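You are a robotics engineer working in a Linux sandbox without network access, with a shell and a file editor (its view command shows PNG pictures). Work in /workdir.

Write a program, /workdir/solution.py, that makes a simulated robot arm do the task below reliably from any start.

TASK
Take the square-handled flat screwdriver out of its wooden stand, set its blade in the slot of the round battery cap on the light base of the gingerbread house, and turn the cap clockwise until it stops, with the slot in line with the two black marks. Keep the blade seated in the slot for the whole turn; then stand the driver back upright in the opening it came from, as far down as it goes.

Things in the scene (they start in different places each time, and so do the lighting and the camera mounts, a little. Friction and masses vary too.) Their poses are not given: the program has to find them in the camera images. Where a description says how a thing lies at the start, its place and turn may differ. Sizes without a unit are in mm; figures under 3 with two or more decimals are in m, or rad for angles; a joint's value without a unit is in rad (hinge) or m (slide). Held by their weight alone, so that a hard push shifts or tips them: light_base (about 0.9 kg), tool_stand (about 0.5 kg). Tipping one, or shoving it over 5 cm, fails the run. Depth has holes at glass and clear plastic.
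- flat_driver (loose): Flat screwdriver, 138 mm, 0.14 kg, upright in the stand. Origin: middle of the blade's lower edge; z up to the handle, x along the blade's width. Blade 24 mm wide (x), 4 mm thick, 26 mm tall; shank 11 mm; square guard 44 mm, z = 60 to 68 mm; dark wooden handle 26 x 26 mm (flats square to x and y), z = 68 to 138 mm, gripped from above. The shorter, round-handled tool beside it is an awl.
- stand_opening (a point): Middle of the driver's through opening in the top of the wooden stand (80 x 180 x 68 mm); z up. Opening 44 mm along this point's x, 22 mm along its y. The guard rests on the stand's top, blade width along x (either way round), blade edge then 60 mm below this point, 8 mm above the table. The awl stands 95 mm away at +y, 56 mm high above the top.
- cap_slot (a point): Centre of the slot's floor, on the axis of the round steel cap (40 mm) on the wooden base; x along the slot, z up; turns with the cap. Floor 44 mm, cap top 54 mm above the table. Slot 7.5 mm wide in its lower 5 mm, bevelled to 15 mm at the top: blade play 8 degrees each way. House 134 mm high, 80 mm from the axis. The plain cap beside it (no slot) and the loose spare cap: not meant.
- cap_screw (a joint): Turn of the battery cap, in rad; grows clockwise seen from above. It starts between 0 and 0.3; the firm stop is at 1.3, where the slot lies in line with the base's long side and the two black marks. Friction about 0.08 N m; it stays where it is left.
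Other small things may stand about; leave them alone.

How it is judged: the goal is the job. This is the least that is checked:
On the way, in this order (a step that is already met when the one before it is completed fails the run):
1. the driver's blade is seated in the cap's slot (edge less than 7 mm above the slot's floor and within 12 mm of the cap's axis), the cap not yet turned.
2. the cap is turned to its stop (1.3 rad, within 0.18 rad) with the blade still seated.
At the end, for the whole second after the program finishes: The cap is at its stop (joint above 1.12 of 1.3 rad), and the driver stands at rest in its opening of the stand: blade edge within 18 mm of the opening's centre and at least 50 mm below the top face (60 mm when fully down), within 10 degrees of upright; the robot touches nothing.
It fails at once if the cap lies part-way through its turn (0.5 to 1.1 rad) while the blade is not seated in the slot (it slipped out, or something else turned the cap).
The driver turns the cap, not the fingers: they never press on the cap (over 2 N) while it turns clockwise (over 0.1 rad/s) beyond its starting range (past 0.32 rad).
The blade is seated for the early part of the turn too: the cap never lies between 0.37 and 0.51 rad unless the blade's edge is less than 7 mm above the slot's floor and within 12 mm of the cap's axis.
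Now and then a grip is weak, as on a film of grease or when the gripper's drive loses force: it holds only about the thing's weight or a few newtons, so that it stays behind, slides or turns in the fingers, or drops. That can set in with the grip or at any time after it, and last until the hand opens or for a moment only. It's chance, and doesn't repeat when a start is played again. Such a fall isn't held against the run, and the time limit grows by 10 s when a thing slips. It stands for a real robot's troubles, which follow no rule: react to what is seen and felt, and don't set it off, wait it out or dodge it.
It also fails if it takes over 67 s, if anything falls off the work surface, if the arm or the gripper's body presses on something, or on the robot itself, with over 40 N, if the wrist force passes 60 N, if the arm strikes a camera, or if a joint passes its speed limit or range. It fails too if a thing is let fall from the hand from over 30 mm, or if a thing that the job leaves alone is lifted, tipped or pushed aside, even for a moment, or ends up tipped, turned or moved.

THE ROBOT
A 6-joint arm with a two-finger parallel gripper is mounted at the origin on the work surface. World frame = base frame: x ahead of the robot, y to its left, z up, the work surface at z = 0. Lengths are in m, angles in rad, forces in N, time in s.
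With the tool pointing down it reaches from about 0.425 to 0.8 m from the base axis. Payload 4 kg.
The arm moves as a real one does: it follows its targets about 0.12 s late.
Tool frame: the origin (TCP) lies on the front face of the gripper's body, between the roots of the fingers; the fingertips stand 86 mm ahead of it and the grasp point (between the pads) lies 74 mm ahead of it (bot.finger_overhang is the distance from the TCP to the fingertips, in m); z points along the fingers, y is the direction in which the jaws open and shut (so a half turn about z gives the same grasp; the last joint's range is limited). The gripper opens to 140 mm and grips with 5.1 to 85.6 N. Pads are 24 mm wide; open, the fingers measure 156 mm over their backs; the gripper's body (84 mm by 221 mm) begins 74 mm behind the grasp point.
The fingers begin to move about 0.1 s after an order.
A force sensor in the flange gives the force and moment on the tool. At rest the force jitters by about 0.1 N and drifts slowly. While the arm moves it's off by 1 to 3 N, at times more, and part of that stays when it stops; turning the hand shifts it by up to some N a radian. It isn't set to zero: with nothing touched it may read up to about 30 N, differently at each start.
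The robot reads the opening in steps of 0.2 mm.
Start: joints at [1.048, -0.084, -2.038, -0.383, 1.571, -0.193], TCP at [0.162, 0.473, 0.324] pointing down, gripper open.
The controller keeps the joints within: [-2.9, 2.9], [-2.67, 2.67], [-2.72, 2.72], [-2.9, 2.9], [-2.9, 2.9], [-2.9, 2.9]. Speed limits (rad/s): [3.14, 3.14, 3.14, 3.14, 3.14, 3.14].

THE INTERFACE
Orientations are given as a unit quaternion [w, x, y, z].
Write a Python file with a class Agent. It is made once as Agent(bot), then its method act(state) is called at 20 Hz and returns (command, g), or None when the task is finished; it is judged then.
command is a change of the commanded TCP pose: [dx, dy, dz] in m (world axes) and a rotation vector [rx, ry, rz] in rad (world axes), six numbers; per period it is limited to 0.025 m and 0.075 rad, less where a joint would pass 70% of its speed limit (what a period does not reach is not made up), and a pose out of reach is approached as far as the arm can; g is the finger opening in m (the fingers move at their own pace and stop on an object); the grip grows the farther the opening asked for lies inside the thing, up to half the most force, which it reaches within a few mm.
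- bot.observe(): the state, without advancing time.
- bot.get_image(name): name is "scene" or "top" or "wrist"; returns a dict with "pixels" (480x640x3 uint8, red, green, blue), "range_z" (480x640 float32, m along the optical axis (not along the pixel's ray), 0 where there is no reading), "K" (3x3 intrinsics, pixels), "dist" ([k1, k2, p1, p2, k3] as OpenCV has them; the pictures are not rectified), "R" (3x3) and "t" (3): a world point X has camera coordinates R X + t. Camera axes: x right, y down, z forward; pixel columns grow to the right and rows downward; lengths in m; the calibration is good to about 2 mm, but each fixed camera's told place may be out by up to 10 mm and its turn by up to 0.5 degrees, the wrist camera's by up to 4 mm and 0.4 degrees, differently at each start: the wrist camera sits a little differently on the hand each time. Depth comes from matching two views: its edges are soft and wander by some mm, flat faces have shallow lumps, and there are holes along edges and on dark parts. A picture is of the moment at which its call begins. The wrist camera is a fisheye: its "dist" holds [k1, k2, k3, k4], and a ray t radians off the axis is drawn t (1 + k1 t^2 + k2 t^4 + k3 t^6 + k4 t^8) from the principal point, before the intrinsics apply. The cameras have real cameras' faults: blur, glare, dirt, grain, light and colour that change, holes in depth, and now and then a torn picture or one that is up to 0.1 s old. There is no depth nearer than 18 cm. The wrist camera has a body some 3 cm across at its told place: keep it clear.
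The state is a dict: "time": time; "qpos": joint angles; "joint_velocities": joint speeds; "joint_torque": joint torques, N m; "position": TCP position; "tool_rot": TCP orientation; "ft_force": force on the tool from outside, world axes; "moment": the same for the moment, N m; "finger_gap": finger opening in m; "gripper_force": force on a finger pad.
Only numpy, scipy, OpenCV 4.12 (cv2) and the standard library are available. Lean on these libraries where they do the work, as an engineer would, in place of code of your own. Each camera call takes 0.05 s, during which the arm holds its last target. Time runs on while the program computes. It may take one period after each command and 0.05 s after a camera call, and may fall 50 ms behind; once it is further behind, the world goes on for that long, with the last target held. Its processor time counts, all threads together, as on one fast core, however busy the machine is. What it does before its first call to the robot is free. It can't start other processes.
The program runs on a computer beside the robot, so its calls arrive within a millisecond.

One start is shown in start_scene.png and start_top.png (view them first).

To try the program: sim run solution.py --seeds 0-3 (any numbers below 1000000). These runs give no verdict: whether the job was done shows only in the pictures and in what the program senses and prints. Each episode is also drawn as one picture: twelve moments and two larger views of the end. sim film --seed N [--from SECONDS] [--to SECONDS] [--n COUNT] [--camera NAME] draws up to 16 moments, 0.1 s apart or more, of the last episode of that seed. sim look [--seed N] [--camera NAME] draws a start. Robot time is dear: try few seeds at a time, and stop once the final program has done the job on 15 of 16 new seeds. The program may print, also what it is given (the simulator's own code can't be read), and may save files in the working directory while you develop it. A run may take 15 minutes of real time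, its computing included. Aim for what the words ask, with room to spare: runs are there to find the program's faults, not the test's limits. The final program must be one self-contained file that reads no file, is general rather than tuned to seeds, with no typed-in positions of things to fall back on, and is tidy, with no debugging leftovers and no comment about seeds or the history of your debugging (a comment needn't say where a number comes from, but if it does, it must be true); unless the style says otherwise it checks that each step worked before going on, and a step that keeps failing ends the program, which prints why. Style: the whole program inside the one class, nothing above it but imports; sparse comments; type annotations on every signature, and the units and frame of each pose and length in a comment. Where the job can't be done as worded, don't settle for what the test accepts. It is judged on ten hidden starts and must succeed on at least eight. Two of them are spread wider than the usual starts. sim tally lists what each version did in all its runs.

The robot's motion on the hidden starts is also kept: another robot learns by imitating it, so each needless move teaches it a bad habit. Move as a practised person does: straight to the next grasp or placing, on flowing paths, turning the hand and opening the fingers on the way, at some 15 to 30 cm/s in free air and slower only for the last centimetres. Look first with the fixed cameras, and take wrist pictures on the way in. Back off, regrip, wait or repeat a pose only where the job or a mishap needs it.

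View /workdir/start_scene.png

View /workdir/start_top.png

```bash
cd /workdir; ls -la; sim --help; sim run --help; sim look --help; sim film --help; nproc; python3 -V
```

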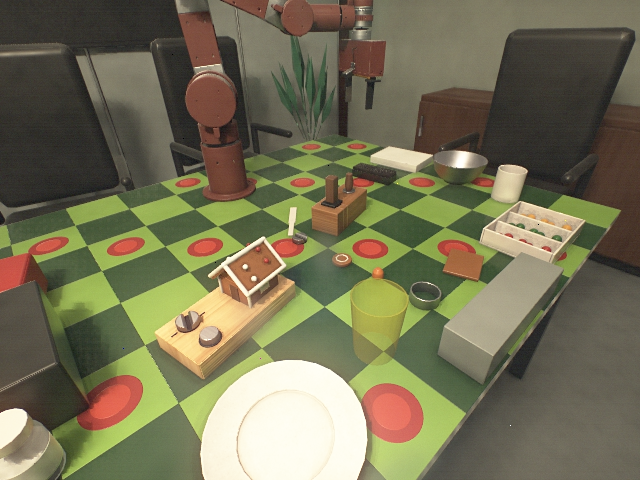

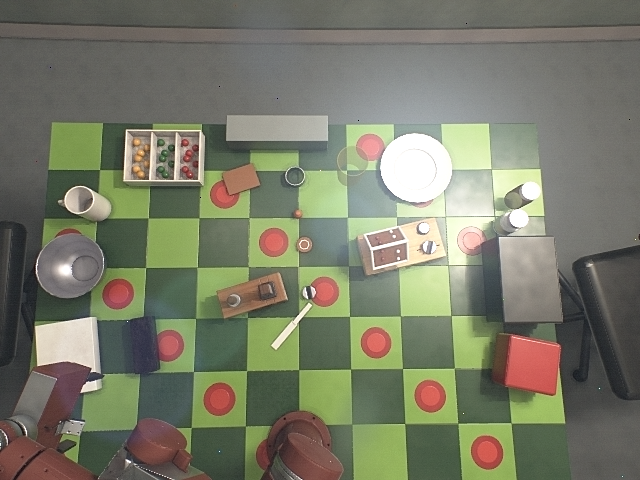

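```text
total 916
drwxr-xr-x  3 agent agent   4096 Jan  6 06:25 .
drwxr-xr-x 23 root  root    4096 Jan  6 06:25 ..
drwxr-xr-x  2 agent agent   4096 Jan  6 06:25 pics
-rw-r--r--  1 agent agent 477309 Jan  1  1970 start_scene.png
-rw-r--r--  1 agent agent 442783 Jan  1  1970 start_top.png
usage: sim [-h] {run,look,film,tally} ...

positional arguments:
  {run,look,film,tally}

options:
  -h, --help            show this help message and exit
usage: sim run [-h] [--seeds SEEDS] [--film] program

positional arguments:
  program

options:
  -h, --help     show this help message and exit
  --seeds SEEDS
  --film
usage: sim look [-h] [--seed SEED] [--camera CAMERA]

options:
  -h, --help       show this help message and exit
  --seed SEED
  --camera CAMERA
usage: sim film [-h] [--seed SEED] [--from START] [--to STOP] [--n N]
                [--camera CAMERA]

options:
  -h, --help       show this help message and exit
  --seed SEED
  --from START
  --to STOP
  --n N
  --camera CAMERA
4
Python 3.13.15
```

```bash
cd /workdir; mkdir -p data; cat > grab.py <<'E'
import numpy as np, pickle, os, time
class Agent:
    def __init__(s, bot):
        s.bot=bot
    def act(s, st):
        d={'st':st}
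        for n in ('scene','top','wrist'):
            d[n]=s.bot.get_image(n)
        d['top2']=s.bot.get_image('top'); d['scene2']=s.bot.get_image('scene')
        k=len([f for f in os.listdir('/workdir/data') if f.startswith('s')])
        pickle.dump(d,open(f'/workdir/data/s{k}.pkl','wb'))
        print(k,st, s.bot.finger_overhang, [a for a in dir(s.bot) if a[0]!='_'])
        for n in ('scene','top','wrist'):
            print(n,{k:v for k,v in d[n].items() if k not in('pixels','range_z')})
        return None
E
sim run grab.py --seeds 0-0; ls pics data; sim tally
```

```text
seed 0: ran (1.55 s)
  peaks (forces smoothed over 0.04 s; joint_speed as a share of its limit): {'wrist_N': 0.1, 'joint_speed': 0.0}
  printed:
    0 {'time': 0.0, 'qpos': array([ 1.04851498, -0.08373573, -2.04718803, -0.37864018,  1.57081508,
           -0.19253636]), 'joint_velocities': array([-1.00781665e-03, -4.52288417e-04, -7.25375397e-04, -8.02132919e-04,
           -2.34913504e-03, -3.65284042e-05]), 'joint_torque': array([ 7.50996599e-03, -2.63952810e+01,  2.57441765e+01, -6.07498788e+00,
           -1.27135578e-03,  3.79992481e-03]), 'position': array([0.16014265, 0.46998532, 0.31862076]), 'tool_rot': array([ 0.00290002,  0.81355297,  0.58144858, -0.00637964]), 'ft_force': array([  4.13122933,   7.83395674, -13.11509832]), 'moment': array([ 0.20107221, -0.25010146, -0.08530743]), 'gripper_force': 0.0, 'finger_gap': 0.140392} 0.086 ['Unreachable', 'finger_overhang', 'get_image', 'observe']
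    scene {'K': array([[336.71111111,   0.        , 319.5       ],
           [  0.        , 336.71111111, 239.5       ],
           [  0.        ,   0.        ,   1.        ]]), 'dist': array([ 0.003 , -0.0001,  0.    ,  0.    ,  0.    ]), 'R': array([[ 0.67727156,  0.73572566,  0.00331505],
           [ 0.39569658, -0.36045211, -0.8446884 ],
           [-0.62026401,  0.57339519, -0.53524809]]), 't': array([-0.31163712, -0.15929362,  1.15660707])}
    top {'K': array([[401.5,   0. , 319.9],
           [  0. , 401.5, 256.1],
           [  0. ,   0. ,   1. ]]), 'dist': array([0.0427, 0.    , 0.    , 0.    , 0.    ]), 'R': array([[-0.01015278, -0.99994737,  0.00147261],
           [-0.98667695,  0.00977888, -0.16239754],
           [ 0.1623746 , -0.00310177, -0.98672431]]), 't': array([-0.0560829 ,  0.53174813,  1.13027226])}
    wrist {'K': array([[419.3,   0. , 319.5],
           [  0. , 419. , 239.5],
           [  0. ,   0. ,   1. ]]), 'dist': array([-0.012,  0.   ,  0.   ,  0.   ]), 'R': array([[ 0.94615629, -0.32369154, -0.00347172],
           [-0.31094062, -0.91176312,  0.2683355 ],
           [-0.09002332, -0.25280782, -0.96331927]]), 't': array([-0.00888309,  0.44155395,  0.55087025])}
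1 run
data:
s0.pkl

pics:
version 1, grab.py: 1 runs, on seeds 0; peak wrist force 0 N, highest fall 0 mm, largest shift of a thing to be left alone 0 mm
The program as it stands hasn't run.
```

```bash
cd /workdir; sed -i '/print/d;/^        for n in .*:$/{x;s/^/x/;/xx/{x;d};x}' grab.py; cat grab.py; sim run grab.py --seeds 1-11 | grep seed; ls data pics; python3 -c "import cv2,scipy,matplotlib" 
```

```text
import numpy as np, pickle, os, time
class Agent:
    def __init__(s, bot):
        s.bot=bot
    def act(s, st):
        d={'st':st}
        for n in ('scene','top','wrist'):
            d[n]=s.bot.get_image(n)
        d['top2']=s.bot.get_image('top'); d['scene2']=s.bot.get_image('scene')
        k=len([f for f in os.listdir('/workdir/data') if f.startswith('s')])
        pickle.dump(d,open(f'/workdir/data/s{k}.pkl','wb'))
        return None
seed 1: ran (1.55 s)
seed 2: ran (1.55 s)
seed 3: ran (1.55 s)
seed 4: ran (1.55 s)
seed 5: ran (1.55 s)
seed 6: ran (1.55 s)
seed 7: ran (1.55 s)
seed 8: ran (1.55 s)
seed 9: ran (1.55 s)
seed 10: ran (1.55 s)
seed 11: ran (1.55 s)
data:
s0.pkl
s1.pkl
s10.pkl
s11.pkl
s2.pkl
s3.pkl
s4.pkl
s5.pkl
s6.pkl
s7.pkl
s8.pkl
s9.pkl

pics:
Traceback (most recent call last):
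  File "<string>", line 1, in <module>
    import cv2,scipy,matplotlib
ModuleNotFoundError: No module named 'matplotlib'
```

```bash
cd /workdir; cat > v.py <<'E'
import pickle,cv2,numpy as np
D=[pickle.load(open(f'data/s{k}.pkl','rb')) for k in range(12)]
for n in ('top','scene','wrist'):
    rows=[np.hstack([D[r*3+c][n]['pixels'] for c in range(3)]) for r in range(4)]
    cv2.imwrite(f'm_{n}.png',np.vstack(rows)[...,::-1])
for d in D:
    print(d['st']['position'].round(3),[(-d[n]['R'].T@d[n]['t']).round(3) for n in('top','scene','wrist')], d['top']['K'][0,0],d['scene']['K'][0,0])
E
python3 v.py
```

View /workdir/m_top.png

View /workdir/m_scene.png

View /workdir/m_wrist.png

```text
[0.16  0.47  0.319] [array([ 0.341, -0.058,  1.202]), array([ 0.991, -0.491,  0.486]), array([0.195, 0.539, 0.412])] 401.5 336.7111111111111
[0.16  0.47  0.319] [array([ 0.333, -0.031,  1.229]), array([ 1.01 , -0.482,  0.467]), array([0.195, 0.539, 0.412])] 401.5 336.7111111111111
[0.16  0.47  0.319] [array([ 0.318, -0.046,  1.22 ]), array([ 0.996, -0.512,  0.443]), array([0.195, 0.539, 0.412])] 401.5 336.7111111111111
[0.16  0.47  0.319] [array([ 0.346, -0.047,  1.229]), array([ 1.01 , -0.496,  0.469]), array([0.195, 0.539, 0.412])] 401.5 336.7111111111111
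[0.16  0.47  0.319] [array([ 0.32 , -0.059,  1.221]), array([ 1.007, -0.473,  0.472]), array([0.195, 0.539, 0.412])] 401.5 336.7111111111111
[0.16  0.47  0.319] [array([ 0.33 , -0.035,  1.21 ]), array([ 1.   , -0.501,  0.47 ]), array([0.195, 0.539, 0.412])] 401.5 336.7111111111111
[0.16  0.47  0.319] [array([ 0.314, -0.057,  1.205]), array([ 0.985, -0.505,  0.444]), array([0.195, 0.539, 0.412])] 401.5 336.7111111111111
[0.16  0.47  0.319] [array([ 0.356, -0.06 ,  1.215]), array([ 0.994, -0.494,  0.478]), array([0.195, 0.539, 0.412])] 401.5 336.7111111111111
[0.16  0.47  0.319] [array([ 0.352, -0.04 ,  1.219]), array([ 1.027, -0.49 ,  0.444]), array([0.195, 0.539, 0.412])] 401.5 336.7111111111111
[0.16  0.47  0.319] [array([ 0.333, -0.045,  1.226]), array([ 0.997, -0.482,  0.456]), array([0.195, 0.539, 0.412])] 401.5 336.7111111111111
[0.16  0.47  0.319] [array([ 0.357, -0.059,  1.231]), array([ 0.995, -0.483,  0.469]), array([0.195, 0.539, 0.412])] 401.5 336.7111111111111
[0.16  0.47  0.319] [array([ 0.325, -0.055,  1.232]), array([ 0.986, -0.474,  0.468]), array([0.195, 0.539, 0.412])] 401.5 336.7111111111111
```

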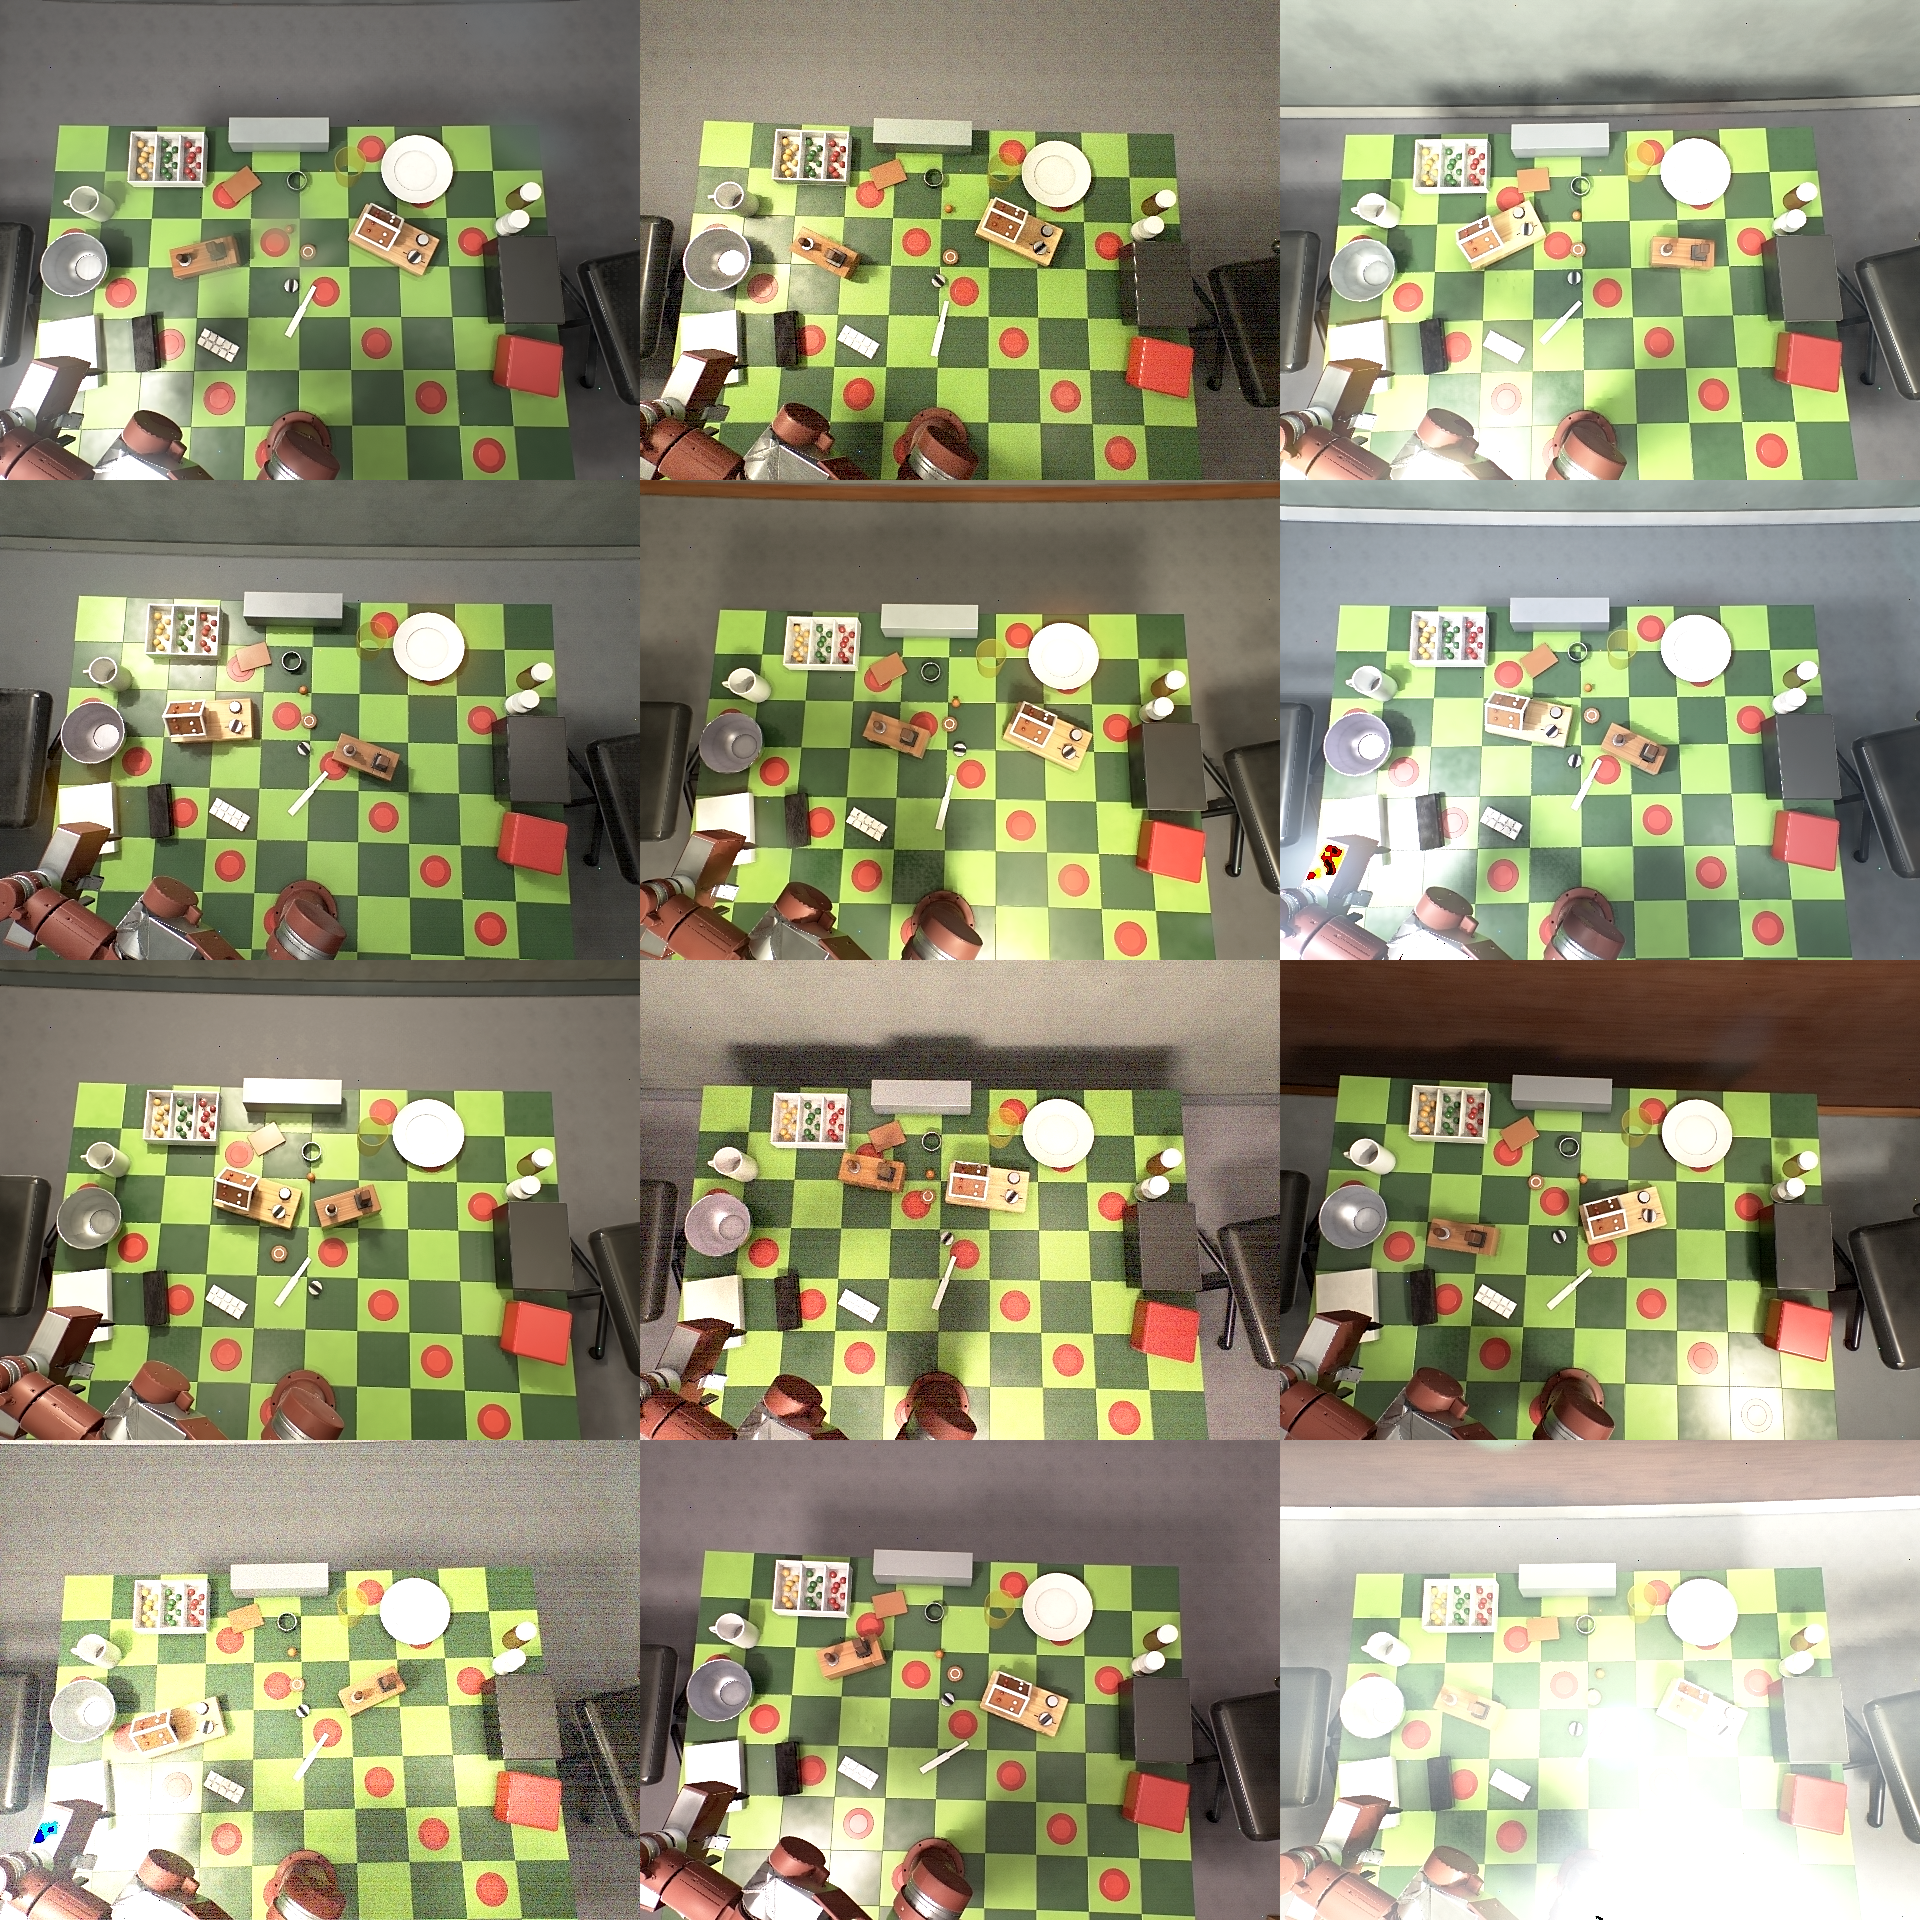

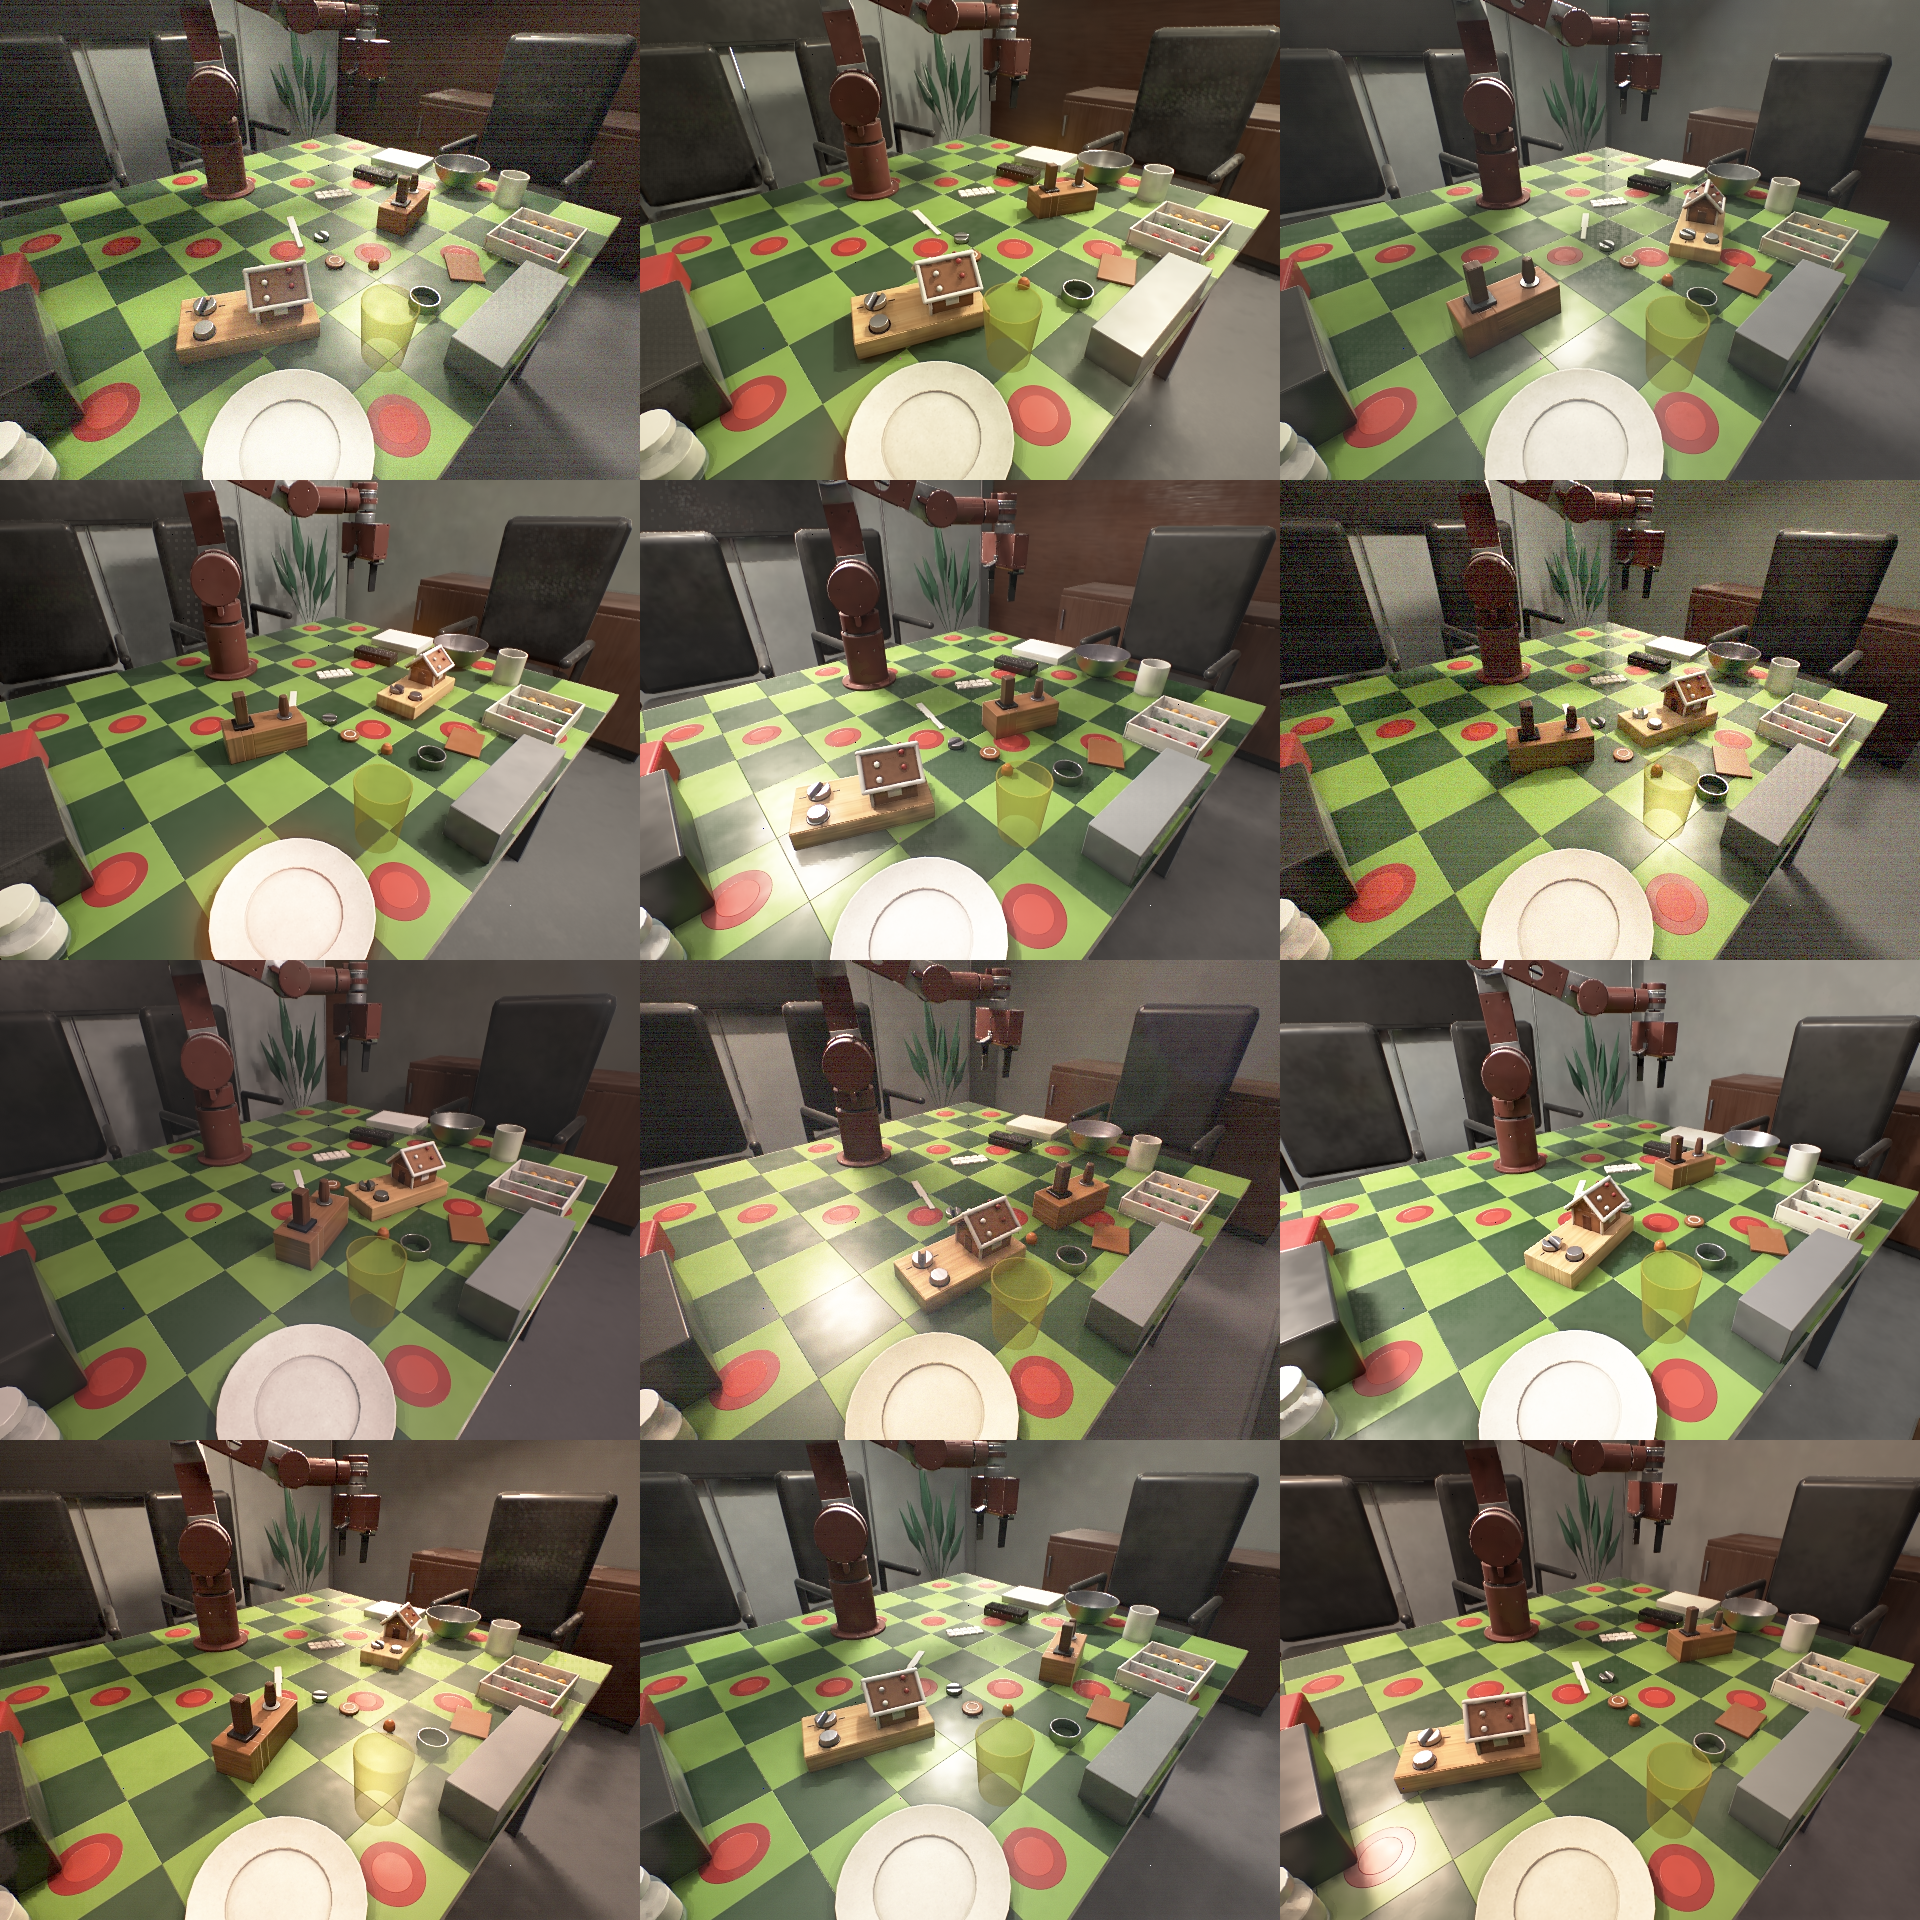

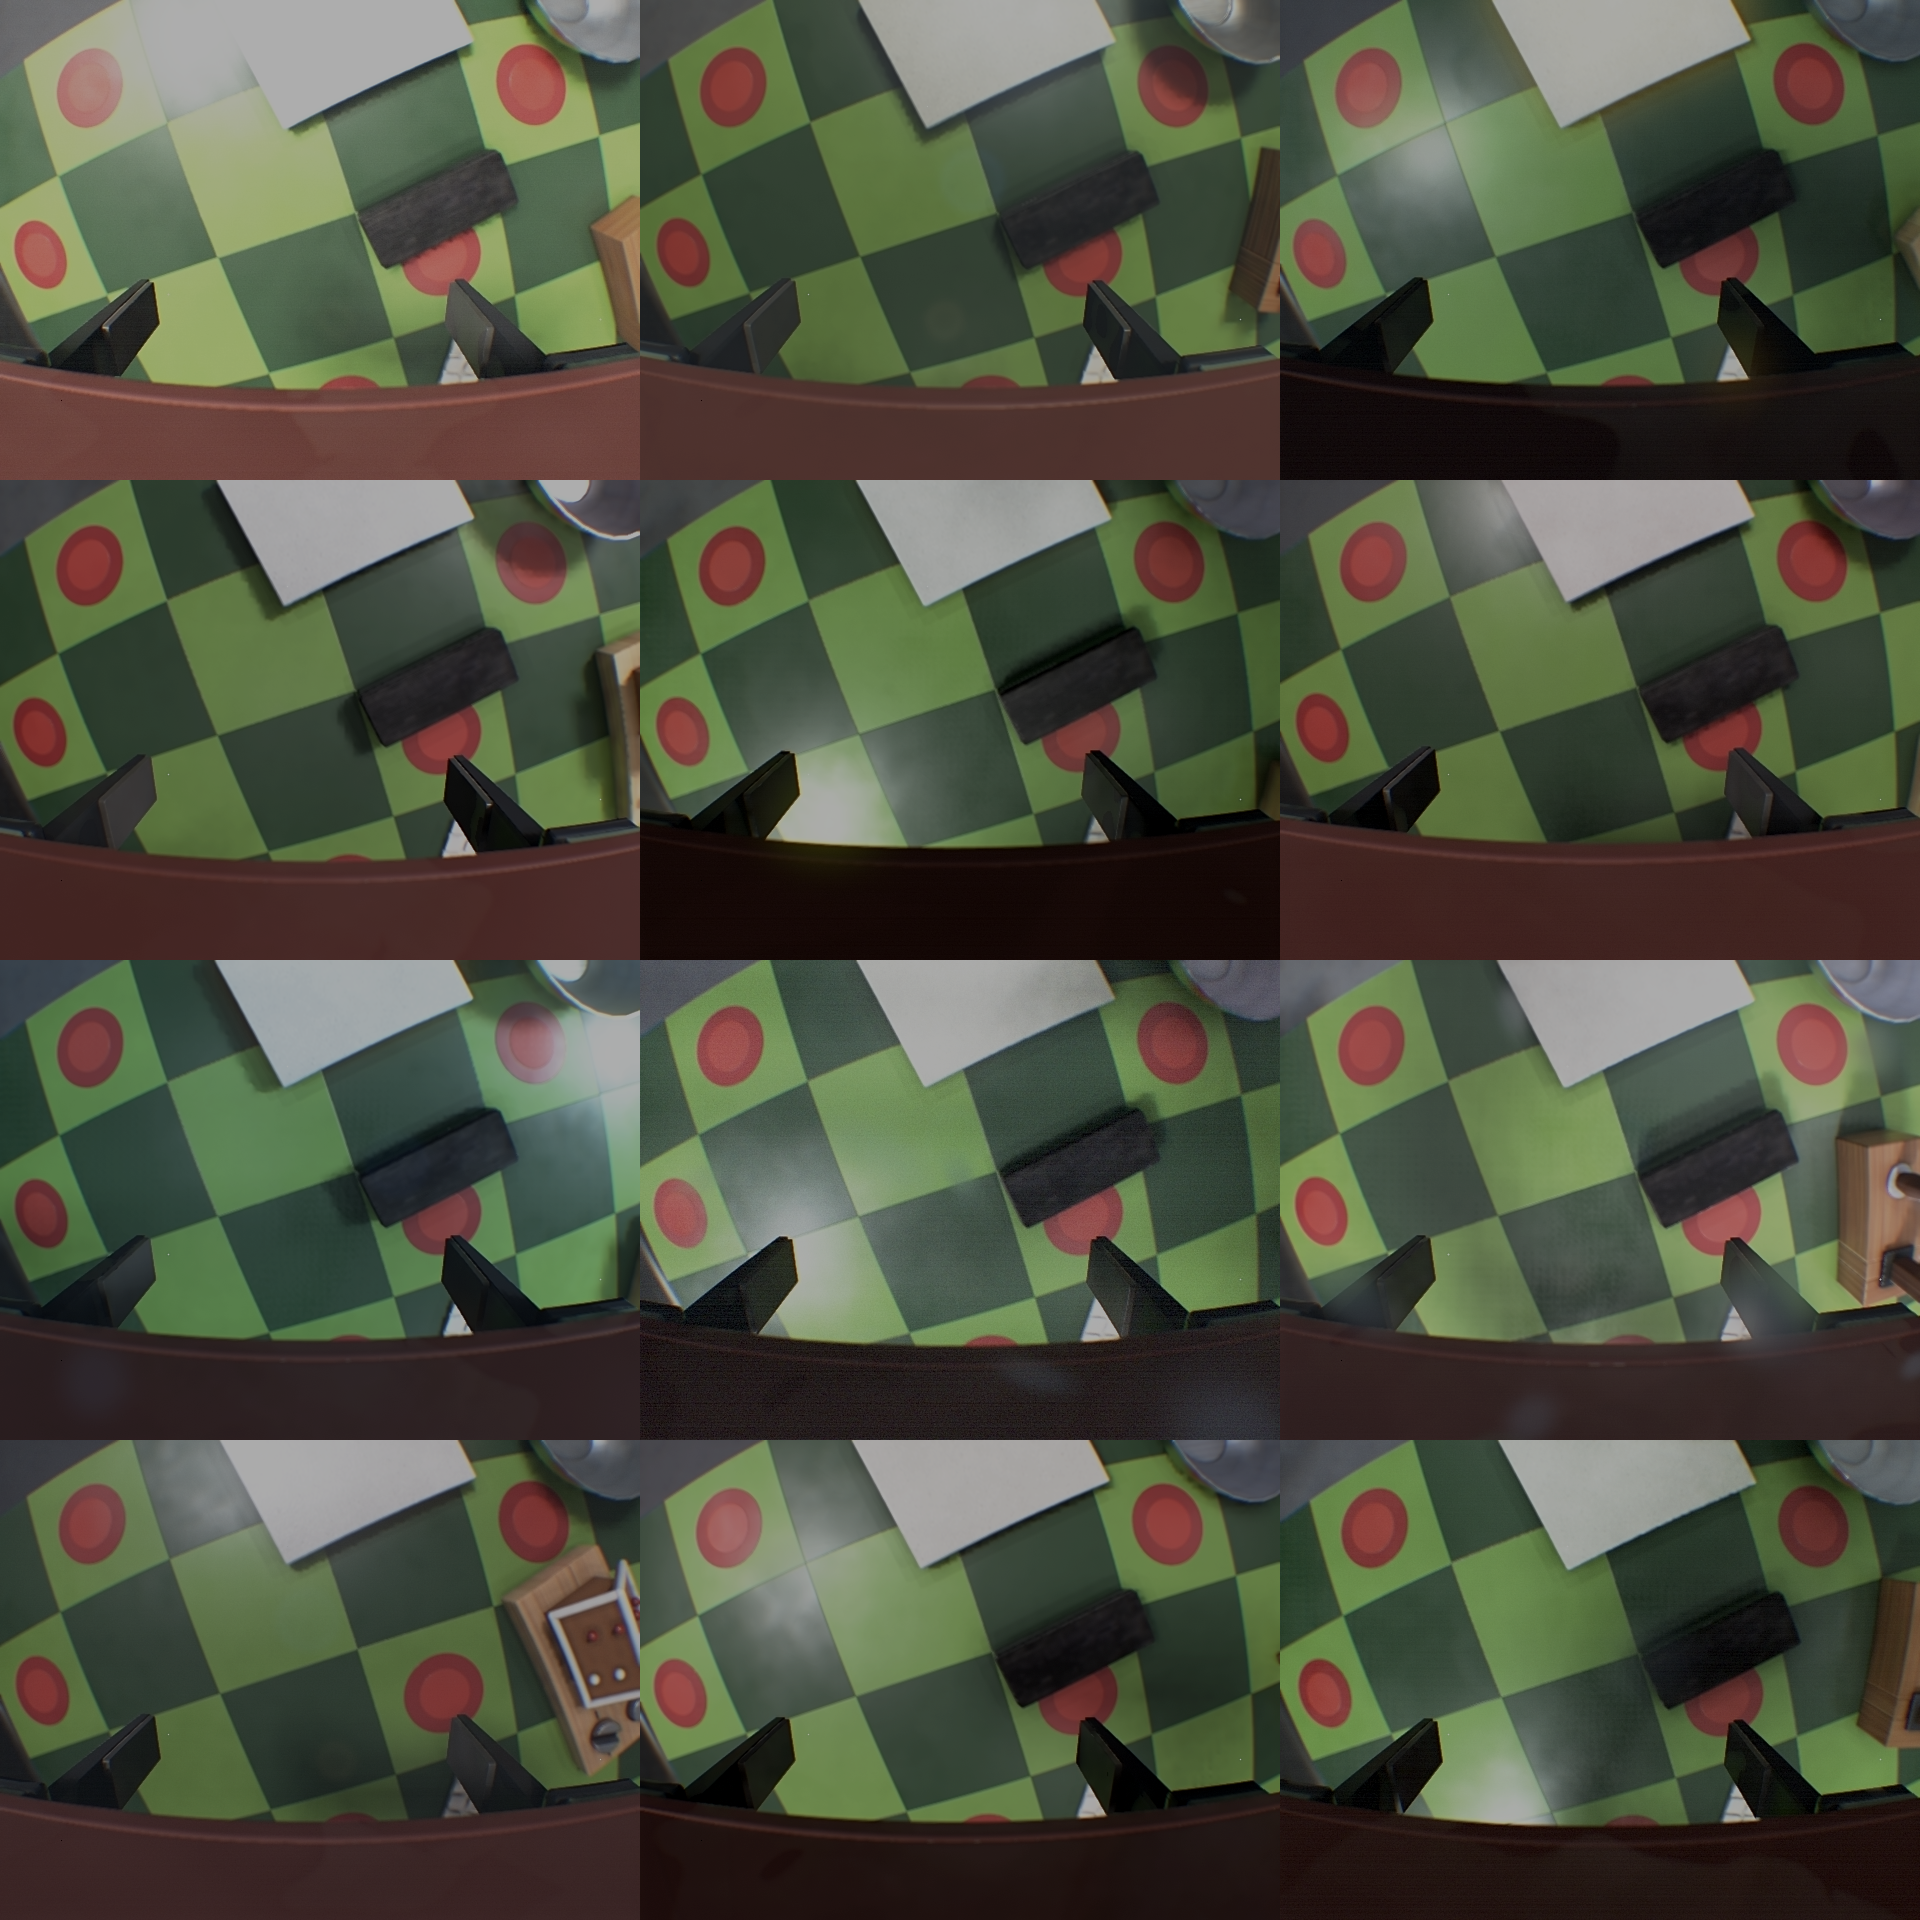

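```bash
cd /workdir; cat > util.py <<'E'
import pickle,cv2,numpy as np
def rays(im,fish):
    u,v=np.meshgrid(np.arange(640.),np.arange(480.))
    p=np.stack([u,v],-1).reshape(-1,1,2)
    n=cv2.fisheye.undistortPoints(p,im['K'],im['dist']) if fish else cv2.undistortPoints(p,im['K'],im['dist'])
    return np.concatenate([n.reshape(480,640,2),np.ones((480,640,1))],-1)
def cloud(im,fish=False):
    z=im['range_z']; P=(rays(im,fish)*z[...,None]-im['t'])@im['R']
    return P,z>0
def hmap(P,ok,x0=.25,x1=.9,y0=-.55,y1=.55,r=.002):
    p=P[ok]; i=((x1-p[:,0])/r).astype(int); j=((y1-p[:,1])/r).astype(int)
    H=np.full((int((x1-x0)/r),int((y1-y0)/r)),-1.)
    m=(i>=0)&(i<H.shape[0])&(j>=0)&(j<H.shape[1])
    np.maximum.at(H,(i[m],j[m]),p[m,2]); return H
def col(H,lo=-.01,hi=.15):
    c=cv2.applyColorMap((np.clip((H-lo)/(hi-lo),0,1)*255).astype(np.uint8),cv2.COLORMAP_TURBO); c[H<=-1]=0; return c
E
cat > v.py <<'E'
from util import *
D=[pickle.load(open(f'data/s{k}.pkl','rb')) for k in range(12)]
rows=[]
for k in (0,2,5,9,11):
    r=[]
    P,ok=cloud(D[k]['top']); H=np.where(ok,P[...,2],-1)
    r.append(cv2.resize(col(H)[130:340,100:500],None,fx=2,fy=2,interpolation=0))
    P,ok=cloud(D[k]['scene']); H=np.where(ok,P[...,2],-1)
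    r.append(cv2.resize(col(H)[160:370,120:520],None,fx=2,fy=2,interpolation=0))
    rows.append(np.hstack(r))
cv2.imwrite('a.png',np.vstack(rows))
from scipy.spatial.transform import Rotation as Ro
for d in D[:4]:
    st=d['st'];Rt=Ro.from_quat(st['tool_rot'],scalar_first=True).as_matrix(); w=d['wrist']
    print(Rt.T@(-w['R'].T@w['t']-st['position'])); print((w['R']@Rt).round(4))
    P,ok=cloud(w,True); print(np.median(P[ok][:,2]))
E
python3 v.py
```

View /workdir/a.png

```text
[ 0.07536708  0.01066153 -0.09460231]
[[ 1.000e-04  1.000e+00  8.000e-04]
 [-9.669e-01  3.000e-04 -2.551e-01]
 [-2.551e-01 -7.000e-04  9.669e-01]]
0.002740195270936344
[ 0.07536784  0.01068138 -0.09461932]
[[ 2.000e-04  1.000e+00  8.000e-04]
 [-9.669e-01  4.000e-04 -2.550e-01]
 [-2.550e-01 -7.000e-04  9.669e-01]]
-0.001086223700490311
[ 0.07536879  0.01066744 -0.09461912]
[[ 2.000e-04  1.000e+00  8.000e-04]
 [-9.669e-01  4.000e-04 -2.550e-01]
 [-2.550e-01 -7.000e-04  9.669e-01]]
0.00028208197761868934
[ 0.07537086  0.01067601 -0.09462512]
[[ 2.000e-04  1.000e+00  7.000e-04]
 [-9.669e-01  3.000e-04 -2.550e-01]
 [-2.550e-01 -7.000e-04  9.669e-01]]
0.0019359635256154621
```

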